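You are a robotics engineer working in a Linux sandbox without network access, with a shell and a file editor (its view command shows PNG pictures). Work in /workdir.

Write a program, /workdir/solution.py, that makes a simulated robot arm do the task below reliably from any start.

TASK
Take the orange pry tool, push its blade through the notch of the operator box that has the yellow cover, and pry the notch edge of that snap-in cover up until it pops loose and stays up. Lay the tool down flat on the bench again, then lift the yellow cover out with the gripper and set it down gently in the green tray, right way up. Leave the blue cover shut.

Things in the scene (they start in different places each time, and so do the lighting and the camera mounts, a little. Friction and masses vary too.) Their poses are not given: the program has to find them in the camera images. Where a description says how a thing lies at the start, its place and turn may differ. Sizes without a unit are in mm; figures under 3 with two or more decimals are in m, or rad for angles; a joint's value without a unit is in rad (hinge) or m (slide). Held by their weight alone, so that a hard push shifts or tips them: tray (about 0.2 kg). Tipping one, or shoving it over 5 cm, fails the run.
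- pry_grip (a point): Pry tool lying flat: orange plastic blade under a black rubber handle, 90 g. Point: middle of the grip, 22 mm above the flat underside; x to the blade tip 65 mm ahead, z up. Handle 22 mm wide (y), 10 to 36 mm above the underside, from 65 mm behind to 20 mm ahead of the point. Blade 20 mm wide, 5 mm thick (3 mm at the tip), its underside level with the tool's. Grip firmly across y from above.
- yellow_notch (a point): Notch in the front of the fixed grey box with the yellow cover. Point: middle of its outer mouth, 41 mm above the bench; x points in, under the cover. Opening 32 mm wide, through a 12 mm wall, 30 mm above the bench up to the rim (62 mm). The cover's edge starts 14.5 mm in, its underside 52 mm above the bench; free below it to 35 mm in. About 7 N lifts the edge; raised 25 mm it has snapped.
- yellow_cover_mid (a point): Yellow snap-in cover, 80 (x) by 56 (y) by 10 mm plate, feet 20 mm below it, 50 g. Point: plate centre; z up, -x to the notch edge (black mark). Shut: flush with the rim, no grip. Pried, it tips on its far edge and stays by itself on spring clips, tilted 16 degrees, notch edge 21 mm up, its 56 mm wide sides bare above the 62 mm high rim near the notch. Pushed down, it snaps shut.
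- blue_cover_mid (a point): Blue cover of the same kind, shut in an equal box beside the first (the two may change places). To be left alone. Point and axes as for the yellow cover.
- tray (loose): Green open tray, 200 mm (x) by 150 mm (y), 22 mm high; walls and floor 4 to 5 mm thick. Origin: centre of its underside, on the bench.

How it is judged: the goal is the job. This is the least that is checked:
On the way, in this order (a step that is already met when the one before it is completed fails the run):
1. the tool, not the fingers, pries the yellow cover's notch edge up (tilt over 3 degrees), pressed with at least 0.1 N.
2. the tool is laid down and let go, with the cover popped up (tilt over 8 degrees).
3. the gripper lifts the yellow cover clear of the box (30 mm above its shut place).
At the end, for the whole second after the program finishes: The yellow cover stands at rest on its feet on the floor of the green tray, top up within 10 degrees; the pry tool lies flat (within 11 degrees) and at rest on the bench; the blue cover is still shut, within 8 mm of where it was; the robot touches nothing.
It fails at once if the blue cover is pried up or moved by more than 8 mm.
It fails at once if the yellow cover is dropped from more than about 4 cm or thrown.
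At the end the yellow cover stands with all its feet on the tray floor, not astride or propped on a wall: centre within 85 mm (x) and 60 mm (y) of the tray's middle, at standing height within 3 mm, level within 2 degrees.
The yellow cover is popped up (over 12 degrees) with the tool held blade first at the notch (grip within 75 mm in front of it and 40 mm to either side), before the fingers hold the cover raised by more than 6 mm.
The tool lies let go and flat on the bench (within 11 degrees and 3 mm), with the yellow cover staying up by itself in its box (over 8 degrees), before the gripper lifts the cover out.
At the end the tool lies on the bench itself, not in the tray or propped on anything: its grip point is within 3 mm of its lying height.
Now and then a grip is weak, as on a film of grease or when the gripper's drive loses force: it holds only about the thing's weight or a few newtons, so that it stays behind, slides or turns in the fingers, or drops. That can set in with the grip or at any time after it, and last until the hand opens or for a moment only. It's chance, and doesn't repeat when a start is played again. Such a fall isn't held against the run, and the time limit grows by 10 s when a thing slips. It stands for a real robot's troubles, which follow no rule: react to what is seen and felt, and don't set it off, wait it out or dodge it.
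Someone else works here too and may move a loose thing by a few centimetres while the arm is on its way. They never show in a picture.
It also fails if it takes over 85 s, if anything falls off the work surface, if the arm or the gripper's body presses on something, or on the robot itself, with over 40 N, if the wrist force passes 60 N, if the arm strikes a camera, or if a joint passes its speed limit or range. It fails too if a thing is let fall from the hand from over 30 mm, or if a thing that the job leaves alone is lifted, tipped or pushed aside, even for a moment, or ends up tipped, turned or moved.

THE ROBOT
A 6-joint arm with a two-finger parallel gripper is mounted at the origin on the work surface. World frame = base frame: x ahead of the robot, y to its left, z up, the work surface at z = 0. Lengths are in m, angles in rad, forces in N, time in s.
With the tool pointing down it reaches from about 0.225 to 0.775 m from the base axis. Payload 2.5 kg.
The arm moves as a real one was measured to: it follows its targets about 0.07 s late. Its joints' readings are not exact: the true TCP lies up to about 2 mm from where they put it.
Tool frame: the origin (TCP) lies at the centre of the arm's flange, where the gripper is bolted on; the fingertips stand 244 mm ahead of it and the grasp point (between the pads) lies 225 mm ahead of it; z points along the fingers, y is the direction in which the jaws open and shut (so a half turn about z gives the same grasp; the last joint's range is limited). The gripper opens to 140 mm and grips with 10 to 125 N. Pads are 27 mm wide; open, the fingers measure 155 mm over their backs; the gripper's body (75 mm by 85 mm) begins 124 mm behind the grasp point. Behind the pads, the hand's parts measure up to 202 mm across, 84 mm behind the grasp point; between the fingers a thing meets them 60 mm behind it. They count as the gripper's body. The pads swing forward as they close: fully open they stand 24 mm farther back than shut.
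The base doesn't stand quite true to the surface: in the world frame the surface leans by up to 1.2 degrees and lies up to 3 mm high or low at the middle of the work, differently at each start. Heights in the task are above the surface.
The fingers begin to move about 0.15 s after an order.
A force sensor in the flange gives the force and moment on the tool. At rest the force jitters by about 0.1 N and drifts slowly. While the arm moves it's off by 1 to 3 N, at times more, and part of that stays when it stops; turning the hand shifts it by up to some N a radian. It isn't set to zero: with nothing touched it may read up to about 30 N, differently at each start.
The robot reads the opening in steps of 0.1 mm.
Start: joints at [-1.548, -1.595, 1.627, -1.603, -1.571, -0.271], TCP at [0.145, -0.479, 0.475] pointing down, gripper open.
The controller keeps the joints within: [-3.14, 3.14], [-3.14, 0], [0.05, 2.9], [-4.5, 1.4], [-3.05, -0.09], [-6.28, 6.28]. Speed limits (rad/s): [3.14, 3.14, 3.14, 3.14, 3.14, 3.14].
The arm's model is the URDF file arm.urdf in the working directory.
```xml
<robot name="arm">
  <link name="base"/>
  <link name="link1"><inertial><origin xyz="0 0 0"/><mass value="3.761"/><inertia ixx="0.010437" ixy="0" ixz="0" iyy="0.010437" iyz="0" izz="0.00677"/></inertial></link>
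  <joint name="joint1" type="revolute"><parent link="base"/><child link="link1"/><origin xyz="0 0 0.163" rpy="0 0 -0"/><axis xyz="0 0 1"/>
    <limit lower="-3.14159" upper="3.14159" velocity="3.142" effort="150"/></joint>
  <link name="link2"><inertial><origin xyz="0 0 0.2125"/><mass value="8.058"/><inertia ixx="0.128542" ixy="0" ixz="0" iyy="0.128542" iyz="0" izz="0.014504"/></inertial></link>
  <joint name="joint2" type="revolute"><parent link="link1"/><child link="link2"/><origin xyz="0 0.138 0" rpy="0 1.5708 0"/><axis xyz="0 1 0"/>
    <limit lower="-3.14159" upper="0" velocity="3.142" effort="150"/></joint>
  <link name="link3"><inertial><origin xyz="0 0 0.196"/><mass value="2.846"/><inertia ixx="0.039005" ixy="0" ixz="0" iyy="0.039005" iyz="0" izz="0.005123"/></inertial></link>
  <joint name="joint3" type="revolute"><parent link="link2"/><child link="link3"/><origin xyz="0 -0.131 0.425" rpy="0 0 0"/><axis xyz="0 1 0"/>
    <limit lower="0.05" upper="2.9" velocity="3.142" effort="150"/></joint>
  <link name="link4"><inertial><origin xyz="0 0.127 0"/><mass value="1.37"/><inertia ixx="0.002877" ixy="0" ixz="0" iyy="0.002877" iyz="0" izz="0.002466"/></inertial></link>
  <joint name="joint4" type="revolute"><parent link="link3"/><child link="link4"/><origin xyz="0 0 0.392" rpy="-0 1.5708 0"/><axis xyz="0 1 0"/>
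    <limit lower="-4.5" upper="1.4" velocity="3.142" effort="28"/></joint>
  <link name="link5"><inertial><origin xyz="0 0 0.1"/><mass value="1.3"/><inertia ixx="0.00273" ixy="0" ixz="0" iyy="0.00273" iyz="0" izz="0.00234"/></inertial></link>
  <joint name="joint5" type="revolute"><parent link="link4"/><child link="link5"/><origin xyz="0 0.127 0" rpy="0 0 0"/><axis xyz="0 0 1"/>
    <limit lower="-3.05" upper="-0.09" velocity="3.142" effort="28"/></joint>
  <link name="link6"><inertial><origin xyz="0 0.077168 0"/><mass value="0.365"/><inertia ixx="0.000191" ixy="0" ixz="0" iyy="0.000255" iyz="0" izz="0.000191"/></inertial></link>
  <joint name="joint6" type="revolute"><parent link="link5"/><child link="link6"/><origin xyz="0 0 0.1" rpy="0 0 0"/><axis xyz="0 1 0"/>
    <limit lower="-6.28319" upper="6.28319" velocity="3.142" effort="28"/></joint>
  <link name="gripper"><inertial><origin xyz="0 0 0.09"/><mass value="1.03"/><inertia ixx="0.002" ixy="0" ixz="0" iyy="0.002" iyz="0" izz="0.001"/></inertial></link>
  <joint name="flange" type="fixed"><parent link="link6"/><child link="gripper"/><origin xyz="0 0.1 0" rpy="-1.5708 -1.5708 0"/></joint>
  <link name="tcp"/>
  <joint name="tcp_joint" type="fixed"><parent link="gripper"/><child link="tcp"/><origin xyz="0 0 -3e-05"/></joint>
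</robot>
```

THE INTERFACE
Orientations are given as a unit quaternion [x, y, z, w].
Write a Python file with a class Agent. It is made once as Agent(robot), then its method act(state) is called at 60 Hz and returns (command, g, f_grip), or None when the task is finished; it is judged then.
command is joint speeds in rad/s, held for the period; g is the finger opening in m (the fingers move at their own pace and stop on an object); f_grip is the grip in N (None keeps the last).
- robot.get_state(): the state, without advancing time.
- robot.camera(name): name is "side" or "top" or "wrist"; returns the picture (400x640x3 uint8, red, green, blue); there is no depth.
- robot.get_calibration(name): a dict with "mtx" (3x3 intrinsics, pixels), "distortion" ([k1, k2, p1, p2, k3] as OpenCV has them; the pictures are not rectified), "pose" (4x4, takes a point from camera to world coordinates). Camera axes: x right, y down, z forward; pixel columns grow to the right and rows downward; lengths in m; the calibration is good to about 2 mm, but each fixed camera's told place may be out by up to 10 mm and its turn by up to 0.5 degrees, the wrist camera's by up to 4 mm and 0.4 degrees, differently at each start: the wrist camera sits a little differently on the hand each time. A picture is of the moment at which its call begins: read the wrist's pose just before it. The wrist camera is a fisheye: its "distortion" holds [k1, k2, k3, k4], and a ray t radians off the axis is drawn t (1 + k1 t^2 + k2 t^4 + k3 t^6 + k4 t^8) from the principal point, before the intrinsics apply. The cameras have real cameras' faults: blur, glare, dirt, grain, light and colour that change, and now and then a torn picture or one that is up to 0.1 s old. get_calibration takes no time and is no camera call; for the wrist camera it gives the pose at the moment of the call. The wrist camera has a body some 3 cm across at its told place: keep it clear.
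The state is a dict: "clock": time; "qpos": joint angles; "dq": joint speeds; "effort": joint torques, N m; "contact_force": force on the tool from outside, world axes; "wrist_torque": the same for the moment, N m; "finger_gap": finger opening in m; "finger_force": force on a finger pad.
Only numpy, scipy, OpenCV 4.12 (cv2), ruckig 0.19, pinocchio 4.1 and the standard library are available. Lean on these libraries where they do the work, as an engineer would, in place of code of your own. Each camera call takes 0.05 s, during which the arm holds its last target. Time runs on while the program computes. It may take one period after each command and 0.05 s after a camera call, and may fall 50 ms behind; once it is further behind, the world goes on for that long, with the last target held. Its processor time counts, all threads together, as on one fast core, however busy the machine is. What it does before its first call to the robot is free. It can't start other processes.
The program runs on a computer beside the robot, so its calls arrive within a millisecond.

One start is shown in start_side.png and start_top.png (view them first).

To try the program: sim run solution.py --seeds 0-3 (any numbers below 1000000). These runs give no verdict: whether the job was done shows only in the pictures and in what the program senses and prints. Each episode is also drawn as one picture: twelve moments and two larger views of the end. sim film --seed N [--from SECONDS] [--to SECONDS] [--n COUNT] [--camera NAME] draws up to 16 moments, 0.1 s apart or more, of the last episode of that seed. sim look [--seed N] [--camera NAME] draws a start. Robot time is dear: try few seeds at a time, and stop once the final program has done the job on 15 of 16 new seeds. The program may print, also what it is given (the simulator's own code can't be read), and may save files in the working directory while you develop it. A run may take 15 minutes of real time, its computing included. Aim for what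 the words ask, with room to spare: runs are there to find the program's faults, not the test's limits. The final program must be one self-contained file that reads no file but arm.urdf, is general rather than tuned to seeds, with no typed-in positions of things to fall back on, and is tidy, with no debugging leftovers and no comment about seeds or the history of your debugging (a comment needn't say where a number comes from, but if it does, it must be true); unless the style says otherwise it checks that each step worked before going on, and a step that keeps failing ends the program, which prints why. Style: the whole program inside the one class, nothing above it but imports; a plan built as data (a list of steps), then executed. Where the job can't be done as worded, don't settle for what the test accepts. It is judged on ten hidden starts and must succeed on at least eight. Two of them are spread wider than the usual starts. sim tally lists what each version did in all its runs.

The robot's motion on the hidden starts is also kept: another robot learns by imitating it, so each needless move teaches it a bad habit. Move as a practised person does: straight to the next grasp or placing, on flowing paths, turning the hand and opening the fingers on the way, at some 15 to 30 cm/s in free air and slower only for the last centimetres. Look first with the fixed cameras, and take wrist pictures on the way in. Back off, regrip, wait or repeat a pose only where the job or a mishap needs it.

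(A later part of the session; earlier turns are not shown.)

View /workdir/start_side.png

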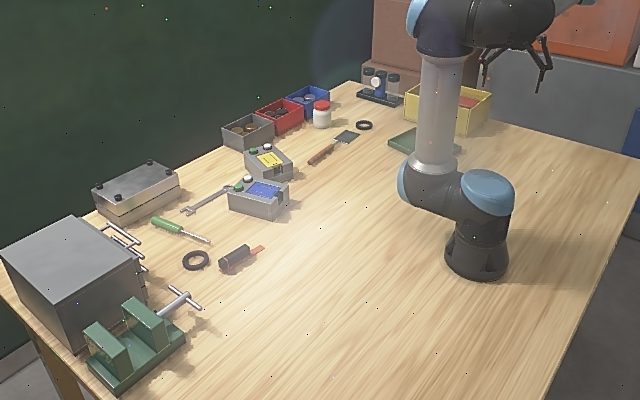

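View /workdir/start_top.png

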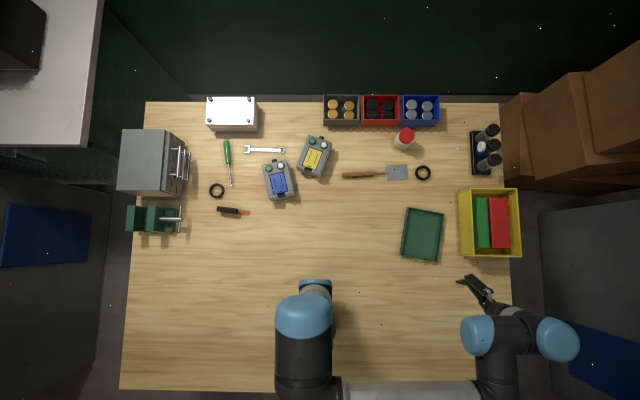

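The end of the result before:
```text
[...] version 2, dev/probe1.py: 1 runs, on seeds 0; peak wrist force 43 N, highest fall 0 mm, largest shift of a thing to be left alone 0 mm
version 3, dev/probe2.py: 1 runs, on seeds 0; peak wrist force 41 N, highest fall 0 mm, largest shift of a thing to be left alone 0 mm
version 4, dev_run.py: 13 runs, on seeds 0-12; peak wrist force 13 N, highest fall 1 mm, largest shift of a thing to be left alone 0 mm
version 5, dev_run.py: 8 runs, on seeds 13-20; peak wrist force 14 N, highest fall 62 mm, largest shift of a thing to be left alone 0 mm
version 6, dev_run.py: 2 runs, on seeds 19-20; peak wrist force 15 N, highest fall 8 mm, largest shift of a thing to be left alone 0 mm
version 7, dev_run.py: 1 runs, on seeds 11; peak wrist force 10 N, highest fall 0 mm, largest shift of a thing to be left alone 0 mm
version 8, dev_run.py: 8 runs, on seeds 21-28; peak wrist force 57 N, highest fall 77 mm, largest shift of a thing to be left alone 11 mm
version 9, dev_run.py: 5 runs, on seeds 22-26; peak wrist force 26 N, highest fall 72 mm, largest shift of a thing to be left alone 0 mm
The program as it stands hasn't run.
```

```bash
cd /workdir && cat dev/replay.py dev/pics.py; cat data/runs/s24.txt | cut -c1-200 | head -50
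```

```text
import sys;sys.path.insert(0,'.')
import pickle,numpy as np,cv2,time
from solution import Agent
np.set_printoptions(precision=1,suppress=True,linewidth=200)
U=np.array([1e3]*3+[57.3]*3)
class R:
    p=None
    def get_state(s): return s.p['st']
    def get_calibration(s,n): return s.p['cal']
    def camera(s,n): return s.p['im']
r=R();a=Agent(r)
def load(s): return pickle.load(open(f'data/runs/s{s}.pkl','rb'))
def view(p):
    r.p=p;a.held,a.in_hand,a.at,a.mount=p['held'],p['in_hand'],dict(p['at']),p['mount']
    return a._wrist_view() if p['cam']=='wrist' else a._fixed_view(p['cam'],1)
import sys,pickle,numpy as np,cv2
I=[]
for a in sys.argv[1:]:
    s,ks=a.split(':');L,P=pickle.load(open(f'data/runs/s{s}.pkl','rb'))
    for k in ks.split(','):
        o=P[int(k)]['im'][:,:,::-1].copy();cv2.putText(o,f'{s}:{k}',(10,390),0,.7,(0,0,255),2);I.append(o)
I+=[0*I[0]]*(-len(I)%3)
cv2.imwrite('/tmp/z.png',np.vstack([np.hstack(I[i:i+3]) for i in range(0,len(I),3)]))
 0.00 == find the things
 0.02   _find_on_bench tool 0.83 0.66 0.57 0.56 0.45 0.42 0.40 0.34 -> [555.  444.   22.   35.3  -0.   -0. ] | pic 3 z250 v0 204ms
 0.02   _find_on_bench yellow 0.85 0.34 0.29 0.22 -> [459.1 -85.8   0.   22.5   0.   -0. ] | pic 3 z250 v0 100ms
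 0.02   _find_on_bench blue 0.91 0.70 0.50 0.45 -> [510.2  98.3   0.    5.   -0.   -0. ] | pic 3 z250 v0 101ms
 0.02   _find_on_bench tray 0.95 0.58 -> [ 538.5 -295.4   -0.     3.6   -0.     0. ] | pic 3 z250 v0 40ms
 0.02 == pick up the tool
 0.02 FAULT ('set the', 0.7, 0.4, 0.001)
 4.36   _track tool 0.39 0.37 [495.4 390.5  35.3  34.3  -0.1   0.2] -> False | pic 4 z165 v23 24ms
 4.72   _track tool 0.46 0.68 [513.4 403.   36.6  34.   -0.1  -0.2] -> False | pic 5 z121 v16 16ms
 4.97   _track tool 0.53 0.74 [512.  402.6  35.2  33.4  -0.   -0. ] -> True | pic 6 z89 v13 24ms
 6.39 == pry the cover up
 8.74   _check_held  0.71 [ 0.7 -0.2  1.   0.5  0.5  0. ] -> True | pic 8 z128 v28 8ms
 8.74   _track yellow 0.72 0.90 [465.7 -97.8   3.2  22.2  -0.1   0.3] -> False | pic 8 z128 v28 24ms
 9.04   _check_held  0.69 [ 2.7  0.2 -1.3  0.  -1.4 -0. ] -> raised | pic 9 z124 v27 8ms
 9.34 !! the tool has shifted in the fingers
 9.34 == lay the tool down
 9.34   _gauge_held  1.24 [ -0.1  -0.2 -21.    0.1 -10.5  -0. ] -> None | pic 10 z102 v6 239ms
 9.34   _free_spot  None -> [ 347.6 -137.7   25.2   22.3   -0.     0. ] | pic 10 z102 v6 4ms
 9.70   _check_held  0.65 [-3.  -0.5  0.   0.3  2.3  0. ] -> False | pic 11 z100 v2 4ms
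 9.88   _check_held  0.74 [ 0.1 -0.   0.5  0.1  0.2  0. ] -> True | pic 12 z86 v9 8ms
10.77   _gauge_held  1.19 [ -3.4  -0.8 -19.6   0.3  -8.7   0. ] -> None | pic 13 z46 v1 351ms
11.77   _check_lies tool 0.61 [22.1 -0.4  3.8  0.5  2.5 -2.3] -> None | pic 14 z45 v0 12ms
11.77 == pick up the tool
12.00   _track tool 0.67 0.89 [ 372.2 -129.1   18.9   22.3   -0.2   -0.1] -> False | pic 15 z50 v2 27ms
12.22   _track tool 0.67 0.87 [ 372.4 -128.8   19.5   22.3   -0.3   -0.1] -> True | pic 16 z69 v13 27ms
13.45 == pry the cover up
13.82   _check_held  0.95 [-0.3 -0.1  0.5 -0.2 -0.8 -0. ] -> True | pic 18 z52 v10 4ms
13.82   _track yellow 0.58 0.88 [466.  -97.9   1.5  22.4  -0.2  -0.1] -> False | pic 18 z52 v10 12ms
14.25   _check_held  0.93 [-0.   0.1 -0.6 -0.  -0.1 -0. ] -> True | pic 19 z124 v15 4ms
14.25   _track yellow 0.58 0.94 [466.  -97.6   2.5  22.4  -0.2   0. ] -> True | pic 19 z124 v15 12ms
14.65   _check_held  0.93 [-0.1  0.1 -0.5 -0.  -0.2 -0. ] -> True | pic 20 z85 v16 4ms
14.65   _track yellow 0.55 0.93 [466.  -97.9   0.8  22.6  -0.2  -0.1] -> True | pic 20 z85 v16 16ms
16.42   _check_cover_tilt  0.93 [57.7  0.2 77.7 -0.1 24.2 -0.2] -> True | pic 21 z104 v0 12ms
16.42 == lay the tool down
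16.42   _free_spot  None -> [ 367.5 -150.4   23.4   22.5   -0.     0. ] | pic 21 z104 v0 4ms
17.02   _check_cover_tilt  0.83 [54.9  0.5 74.6 -0.3 18.5 -0.1] -> True | pic 22 z103 v12 12ms
17.02   _check_held  0.81 [ 1.   0.3  2.6  0.1 -3.3  0. ] -> True | pic 22 z103 v12 4ms
18.35   _check_held  0.80 [-0.2  0.  -0.1 -0.  -0.3 -0. ] -> True | pic 23 z28 v1 8ms
18.70   _check_lies tool 0.87 [-0.8 -0.6 -1.3 -0.6 -1.9  0.3] -> None | pic 24 z28 v0 11ms
18.70 == pick up the cover
19.77   _track cover 0.85 0.95 [518.8 -76.1  71.5  22.7  15.5   0.1] -> False | pic 25 z135 v24 16ms
20.00   _track cover 0.83 1.00 [518.9 -76.1  73.9  22.6  15.9  -0.1] -> True | pic 26 z132 v23 12ms
21.10 == set the cover in the tray
22.32   _check_held  0.20 None -> False | pic 28 z148 v27 4ms
22.32   _track tray 0.81 0.83 [ 547.2 -310.9   -5.1    4.4    0.2    0.3] -> False | pic 28 z148 v27 24ms
22.72 !! the cover slipped out of the fingers
22.72 == look for what is missing
23.23   _find_fallen cover 
        0.72 0.58 [ 412. -192.   66. -178.   28.   10.] 
        0.64 0.75 [ 508. -161.    1.   23.    0.  147.]
```

```bash
cd /workdir && cat > dev/t_held.py <<'E'
from replay import *
for s in map(int,sys.argv[1:]):
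    L,P=load(s);prev=None
    for i,p in enumerate(P):
        if p['cam']!='wrist' or not p['held']: prev=None; continue
        v=view(p)
        if prev is None:
            sup,seen=a._fit_in_hand(v,p['in_hand']);a.in_hand_seen=seen
            t=time.process_time();sc,po=a._search(v,a.models[a.held],v.hand@p['in_hand'],.03,[0],.002)[0];t=time.process_time()-t
            sup2,seen2=a._fit_in_hand(v,np.linalg.inv(v.hand)@po)
            print(s,i,p['held'],'GRIP %.2f'%sup,a._coords(np.linalg.inv(p['in_hand'])@seen)*U,'| %.2f %.2f'%(sc,sup2),a._coords(np.linalg.inv(p['in_hand'])@seen2)*U,'%.0fms'%(t*1e3))
        else:
            sup,seen=a._fit_in_hand(v,a.in_hand_seen)
            print(s,i,'     %.2f'%sup,a._coords(np.linalg.inv(a.in_hand_seen)@seen)*U,p['step'])
        prev=1
E
python3 dev/t_held.py 0 1 2 3 4 5 6 7 8 9 10 11 12 21 22 23 24 25 26 27 28 > /tmp/h.txt; grep GRIP /tmp/h.txt; grep -v GRIP /tmp/h.txt | python3 -c "
import sys,re
for l in sys.stdin:
    v=[float(x) for x in re.findall(r'-?\d+\.\d*',l)]
    if v[0]<.75 or abs(v[1])>1.5 or abs(v[3])>2 or abs(v[5])>2: print(l,end='')
"; wc -l /tmp/h.txt
```

```text
0 8 tool GRIP 0.83 [-0.4  0.   0.9  0.2 -1.1 -0. ] | 0.79 0.83 [-0.2  0.3  2.   0.  -0.6 -0. ] 13ms
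0 18 cover GRIP 0.83 [-0.2  0.5  0.5 -0.  -1.5 -0. ] | 0.94 0.83 [-0.2  0.5  0.5 -0.  -1.5 -0. ] 10ms
1 8 tool GRIP 0.92 [ 0.  -0.2  1.2  0.1 -0.8  0. ] | 0.93 0.92 [ 0.  -0.2  1.2  0.1 -0.8  0. ] 12ms
1 18 cover GRIP 1.00 [-0.   0.1 -0.6 -0.1 -0.3 -0. ] | 0.93 1.00 [-0.   0.1 -0.6 -0.1 -0.3 -0. ] 11ms
2 8 tool GRIP 0.94 [-0.1 -0.6  0.8  0.  -0.5 -0. ] | 0.90 0.94 [-0.1 -0.6  1.   0.  -0.3 -0. ] 11ms
2 18 cover GRIP 0.96 [-0.3  0.2 -0.2  0.  -1.  -0. ] | 0.84 0.96 [-0.3  0.2 -0.2  0.  -1.  -0. ] 9ms
3 8 tool GRIP 0.93 [-0.1 -0.7 -0.  -0.1 -0.6 -0. ] | 0.93 0.93 [-0.1 -0.7 -0.  -0.1 -0.6 -0. ] 9ms
3 18 cover GRIP 1.00 [-0.6  0.2  1.8 -0.  -1.2 -0. ] | 0.96 1.00 [-0.6  0.2  1.8 -0.  -1.2 -0. ] 10ms
4 8 tool GRIP 0.93 [-0.1 -0.2  0.6  0.2 -0.8  0. ] | 0.96 0.93 [-0.1 -0.2  0.6  0.2 -0.8  0. ] 11ms
4 18 cover GRIP 0.98 [-0.2 -0.1 -0.3 -0.  -0.2 -0. ] | 0.93 0.98 [-0.2 -0.1 -0.3 -0.  -0.2 -0. ] 10ms
5 8 tool GRIP 0.94 [-0.1 -0.8  1.2  0.1 -1.2 -0. ] | 0.96 0.94 [-0.1 -0.8  1.2  0.1 -1.2 -0. ] 11ms
5 18 cover GRIP 1.00 [-0.4 -0.1  0.2 -0.1  0.3 -0. ] | 0.89 1.00 [-0.4 -0.1  0.2 -0.1  0.3 -0. ] 11ms
6 8 tool GRIP 0.94 [-0.3 -0.4  0.3  0.1 -0.3 -0. ] | 0.93 0.94 [-0.3 -0.4  0.3  0.1 -0.3 -0. ] 10ms
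6 18 cover GRIP 1.00 [-0.3  0.1  1.3  0.  -0.1 -0. ] | 0.90 1.00 [-0.3  0.1  1.3  0.  -0.1 -0. ] 8ms
7 8 tool GRIP 0.96 [ 0.  -0.1  1.4  0.1 -1.2 -0. ] | 0.94 0.96 [ 0.  -0.1  1.4  0.1 -1.2 -0. ] 10ms
7 18 cover GRIP 1.00 [-0.8  0.2  2.2  0.  -1.3 -0. ] | 0.97 1.00 [-0.8  0.2  2.2  0.  -1.3 -0. ] 9ms
8 8 tool GRIP 0.96 [ 0.1 -0.4  1.   0.1 -0.9 -0. ] | 0.93 0.96 [ 0.1 -0.4  1.   0.1 -0.9 -0. ] 6ms
8 18 cover GRIP 1.00 [ 0.1 -0.4 -0.9  0.  -0.6 -0. ] | 0.92 1.00 [ 0.1 -0.4 -0.9  0.  -0.6 -0. ] 5ms
9 8 tool GRIP 0.98 [-0.3 -0.6 -0.1 -0.2 -1.1 -0. ] | 0.92 0.98 [-0.3 -0.6 -0.2 -0.2 -1.1 -0. ] 6ms
9 18 cover GRIP 1.00 [-0.3  0.3 -1.3  0.2 -0.4 -0. ] | 0.87 1.00 [-0.3  0.3 -1.3  0.2 -0.4 -0. ] 6ms
10 8 tool GRIP 0.93 [-0.1 -0.3  1.2  0.1 -0.6  0. ] | 0.93 0.93 [-0.1 -0.3  1.2  0.1 -0.6  0. ] 6ms
10 18 cover GRIP 1.00 [-0.1  0.  -0.5  0.1 -0.6 -0. ] | 0.93 1.00 [-0.1  0.  -0.5  0.1 -0.6 -0. ] 6ms
11 7 tool GRIP 0.95 [ 0.1 -0.1 -0.3  0.1 -0.1 -0. ] | 0.95 0.95 [ 0.1 -0.1 -0.3  0.1 -0.1 -0. ] 6ms
11 17 cover GRIP 0.89 [ 0.3 -0.1 -1.7  0.1 -0.8 -0. ] | 0.95 0.89 [ 0.3 -0.1 -1.7  0.1 -0.8 -0. ] 6ms
12 8 tool GRIP 0.90 [ 0.1 -0.5  1.   0.1 -1.2 -0. ] | 0.95 0.90 [ 0.1 -0.5  1.   0.1 -1.2 -0. ] 6ms
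12 18 cover GRIP 0.89 [-0.7 -0.2  1.   0.1 -1.  -0. ] | 0.85 0.89 [-0.7 -0.2  1.   0.1 -1.  -0. ] 6ms
21 7 tool GRIP 0.93 [-0.2 -0.4 -0.4 -0.  -0.5 -0. ] | 0.95 0.93 [-0.2 -0.4 -0.4 -0.  -0.5 -0. ] 6ms
21 17 cover GRIP 1.00 [-0.2  0.1 -1.1  0.1 -0.1 -0. ] | 0.95 1.00 [-0.2  0.1 -1.1  0.1 -0.1 -0. ] 5ms
21 21 cover GRIP 0.88 [-1.   0.2 -4.  -0.3 -2.3  0. ] | 0.81 0.88 [-1.   0.2 -4.  -0.3 -2.3  0. ] 5ms
21 29 cover GRIP 0.88 [-0.7  0.1 -4.4 -0.  -0.3  0. ] | 0.84 0.90 [-0.6  0.3 -3.9 -0.2 -0.5  0. ] 5ms
21 37 cover GRIP 0.86 [-0.8  0.1 -4.5 -0.  -0.5 -0. ] | 0.84 0.86 [-0.7  0.3 -4.  -0.2 -0.7  0. ] 6ms
21 45 cover GRIP 0.90 [-0.9  0.2 -4.5 -0.  -0.6  0. ] | 0.84 0.90 [-0.7  0.3 -4.1 -0.1 -0.7  0. ] 6ms
22 7 tool GRIP 0.94 [-0.2 -0.3 -0.7 -0.   0.2 -0. ] | 0.89 0.94 [-0.2 -0.3 -0.6 -0.   0.3 -0. ] 7ms
22 17 cover GRIP 1.00 [-0.1  0.3 -0.8 -0.  -0.2 -0. ] | 0.96 1.00 [-0.1  0.3 -0.8 -0.  -0.2 -0. ] 6ms
22 22 cover GRIP 1.00 [ 0.6 -0.3  1.1  0.5  0.6 -0. ] | 0.96 1.00 [ 0.6 -0.3  1.1  0.5  0.6 -0. ] 6ms
23 7 tool GRIP 0.94 [-0.2 -0.4 -0.1 -0.2 -1.  -0. ] | 0.92 0.94 [-0.2 -0.4 -0.1 -0.2 -1.  -0. ] 7ms
23 17 cover GRIP 0.87 [ 0.7  0.2  0.4  0.2 -1.6 -0. ] | 0.80 0.87 [ 0.7  0.2  0.4  0.2 -1.6 -0. ] 6ms
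23 22 cover GRIP 0.88 [ 2.   0.2  3.9 -0.4 -2.1 -0. ] | 0.83 0.88 [ 2.   0.2  3.9 -0.4 -2.1 -0. ] 6ms
24 7 tool GRIP 0.70 [-1.2  0.2  1.3 -0.2 -1.7  0. ] | 0.75 0.87 [22.7 -0.3 -5.2  0.1 -2.8 -0. ] 6ms
24 17 tool GRIP 0.84 [-0.4 -0.2 -0.3 -0.2 -0.7 -0.1] | 0.83 0.84 [-0.7 -0.4 -1.5 -0.1 -1.3 -0. ] 6ms
24 27 cover GRIP 0.91 [ 1.  -1.1 -1.2 -0.4  0.2  0. ] | 0.87 0.91 [ 1.  -1.1 -1.2 -0.4  0.2  0. ] 6ms
25 7 tool GRIP 0.94 [-0.  -0.1 -1.4 -0.   0.4 -0. ] | 0.94 0.94 [-0.  -0.1 -1.4 -0.   0.4 -0. ] 9ms
25 17 cover GRIP 1.00 [-0.2 -0.  -1.1  0.1 -1.2 -0. ] | 0.95 1.00 [-0.2 -0.  -1.1  0.1 -1.2 -0. ] 6ms
26 7 tool GRIP 0.93 [ 0.2 -0.4 -0.9 -0.2  0.2 -0. ] | 0.91 0.93 [ 0.2 -0.4 -0.8 -0.2  0.3 -0. ] 6ms
26 17 cover GRIP 0.98 [ 0.1 -0.2 -0.  -0.1  0.  -0. ] | 0.91 0.98 [ 0.1 -0.2 -0.  -0.1  0.  -0. ] 6ms
26 22 cover GRIP 0.91 [ 2.   1.9 -0.2 -0.4  1.1  0. ] | 0.88 0.91 [ 2.   2.  -0.4 -0.5  1.1  0. ] 6ms
27 7 tool GRIP 0.91 [-0.1 -0.1 -0.6 -0.1 -1.3 -0. ] | 0.90 0.91 [-0.1 -0.1 -0.6 -0.1 -1.3 -0. ] 7ms
27 18 cover GRIP 1.00 [ 0.3  0.2 -1.   0.2 -1.4 -0. ] | 0.93 1.00 [ 0.3  0.2 -1.   0.2 -1.4 -0. ] 6ms
28 7 tool GRIP 0.94 [-0.3 -0.2 -0.3  0.   0.6 -0. ] | 0.78 0.94 [-0.1 -0.1  0.1 -0.   0.8 -0. ] 7ms
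28 17 cover GRIP 0.91 [-0.6 -0.1 -0.3  0.  -0.4 -0. ] | 0.87 0.91 [-0.6 -0.1 -0.3  0.  -0.4 -0. ] 6ms
28 21 cover GRIP 0.71 [-2.5  0.7 -5.1  0.1 -1.5 -0. ] | 0.76 0.73 [-2.6  0.7 -5.2  0.1 -1.6 -0. ] 6ms
8 19      0.83 [ -0.4  -0.5 -10.5  -0.1   6.7  -0. ] set the cover in the tray
8 20      0.87 [-0.7 -0.1 -8.7  0.   4.3 -0. ] set the cover in the tray
8 21      0.85 [-0.8  0.1 -8.3  0.1  4.3 -0. ] set the cover in the tray
21 39      0.78 [ 0.1  0.2 -2.4 -0.4 -2.2  0. ] set the cover in the tray
23 12      0.90 [ 0.6  0.1  1.6  0.1 -2.5  0. ] lay the tool down
24 8      0.72 [ 0.8  0.  -2.  -0.1  1.  -0. ] pry the cover up
24 9      0.65 [ 0.9  0.  -3.3 -0.3  1.8 -0. ] pry the cover up
24 10      0.69 [ 1.4 -0.4 -1.9  0.2  3.6  0. ] lay the tool down
24 11      0.71 [ 1.4 -0.2 -3.  -0.1  3.5 -0. ] lay the tool down
24 12      0.73 [ 1.3 -0.2 -2.1  0.1  3.2  0. ] lay the tool down
24 13      0.62 [-0.3  0.2  0.6 -0.3 -1.3 -0. ] lay the tool down
24 21      0.72 [ 0.5 -0.6 -0.3 -0.5 -1.1 -0.1] pry the cover up
24 22      0.84 [ 1.   0.2  2.2  0.1 -3.   0. ] lay the tool down
24 28      0.14 [-1.5 -0.2 -4.7  0.2  1.6  0. ] set the cover in the tray
27 19      0.91 [-0.3 -0.2 -2.2 -0.  -0.7 -0. ] set the cover in the tray
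27 20      0.50 [ 5.  -2.1 -1.9 -0.3  0.1  0. ] set the cover in the tray
27 21      0.25 [-0.2  0.4  2.5 -0.1 -0.5  0. ] set the cover in the tray
28 22      0.68 [-0.6  0.  -2.1  0.3  0.5 -0. ] set the cover in the tray
28 23      0.86 [ 2.8 -0.6  4.4 -0.  -0.1 -0. ] set the cover in the tray
28 24      0.88 [ 2.9 -0.5  4.6 -0.1 -0.  -0. ] set the cover in the tray
28 25      0.92 [ 2.2 -0.7  4.3  0.2 -0.5 -0. ] set the cover in the tray
259 /tmp/h.txt
```

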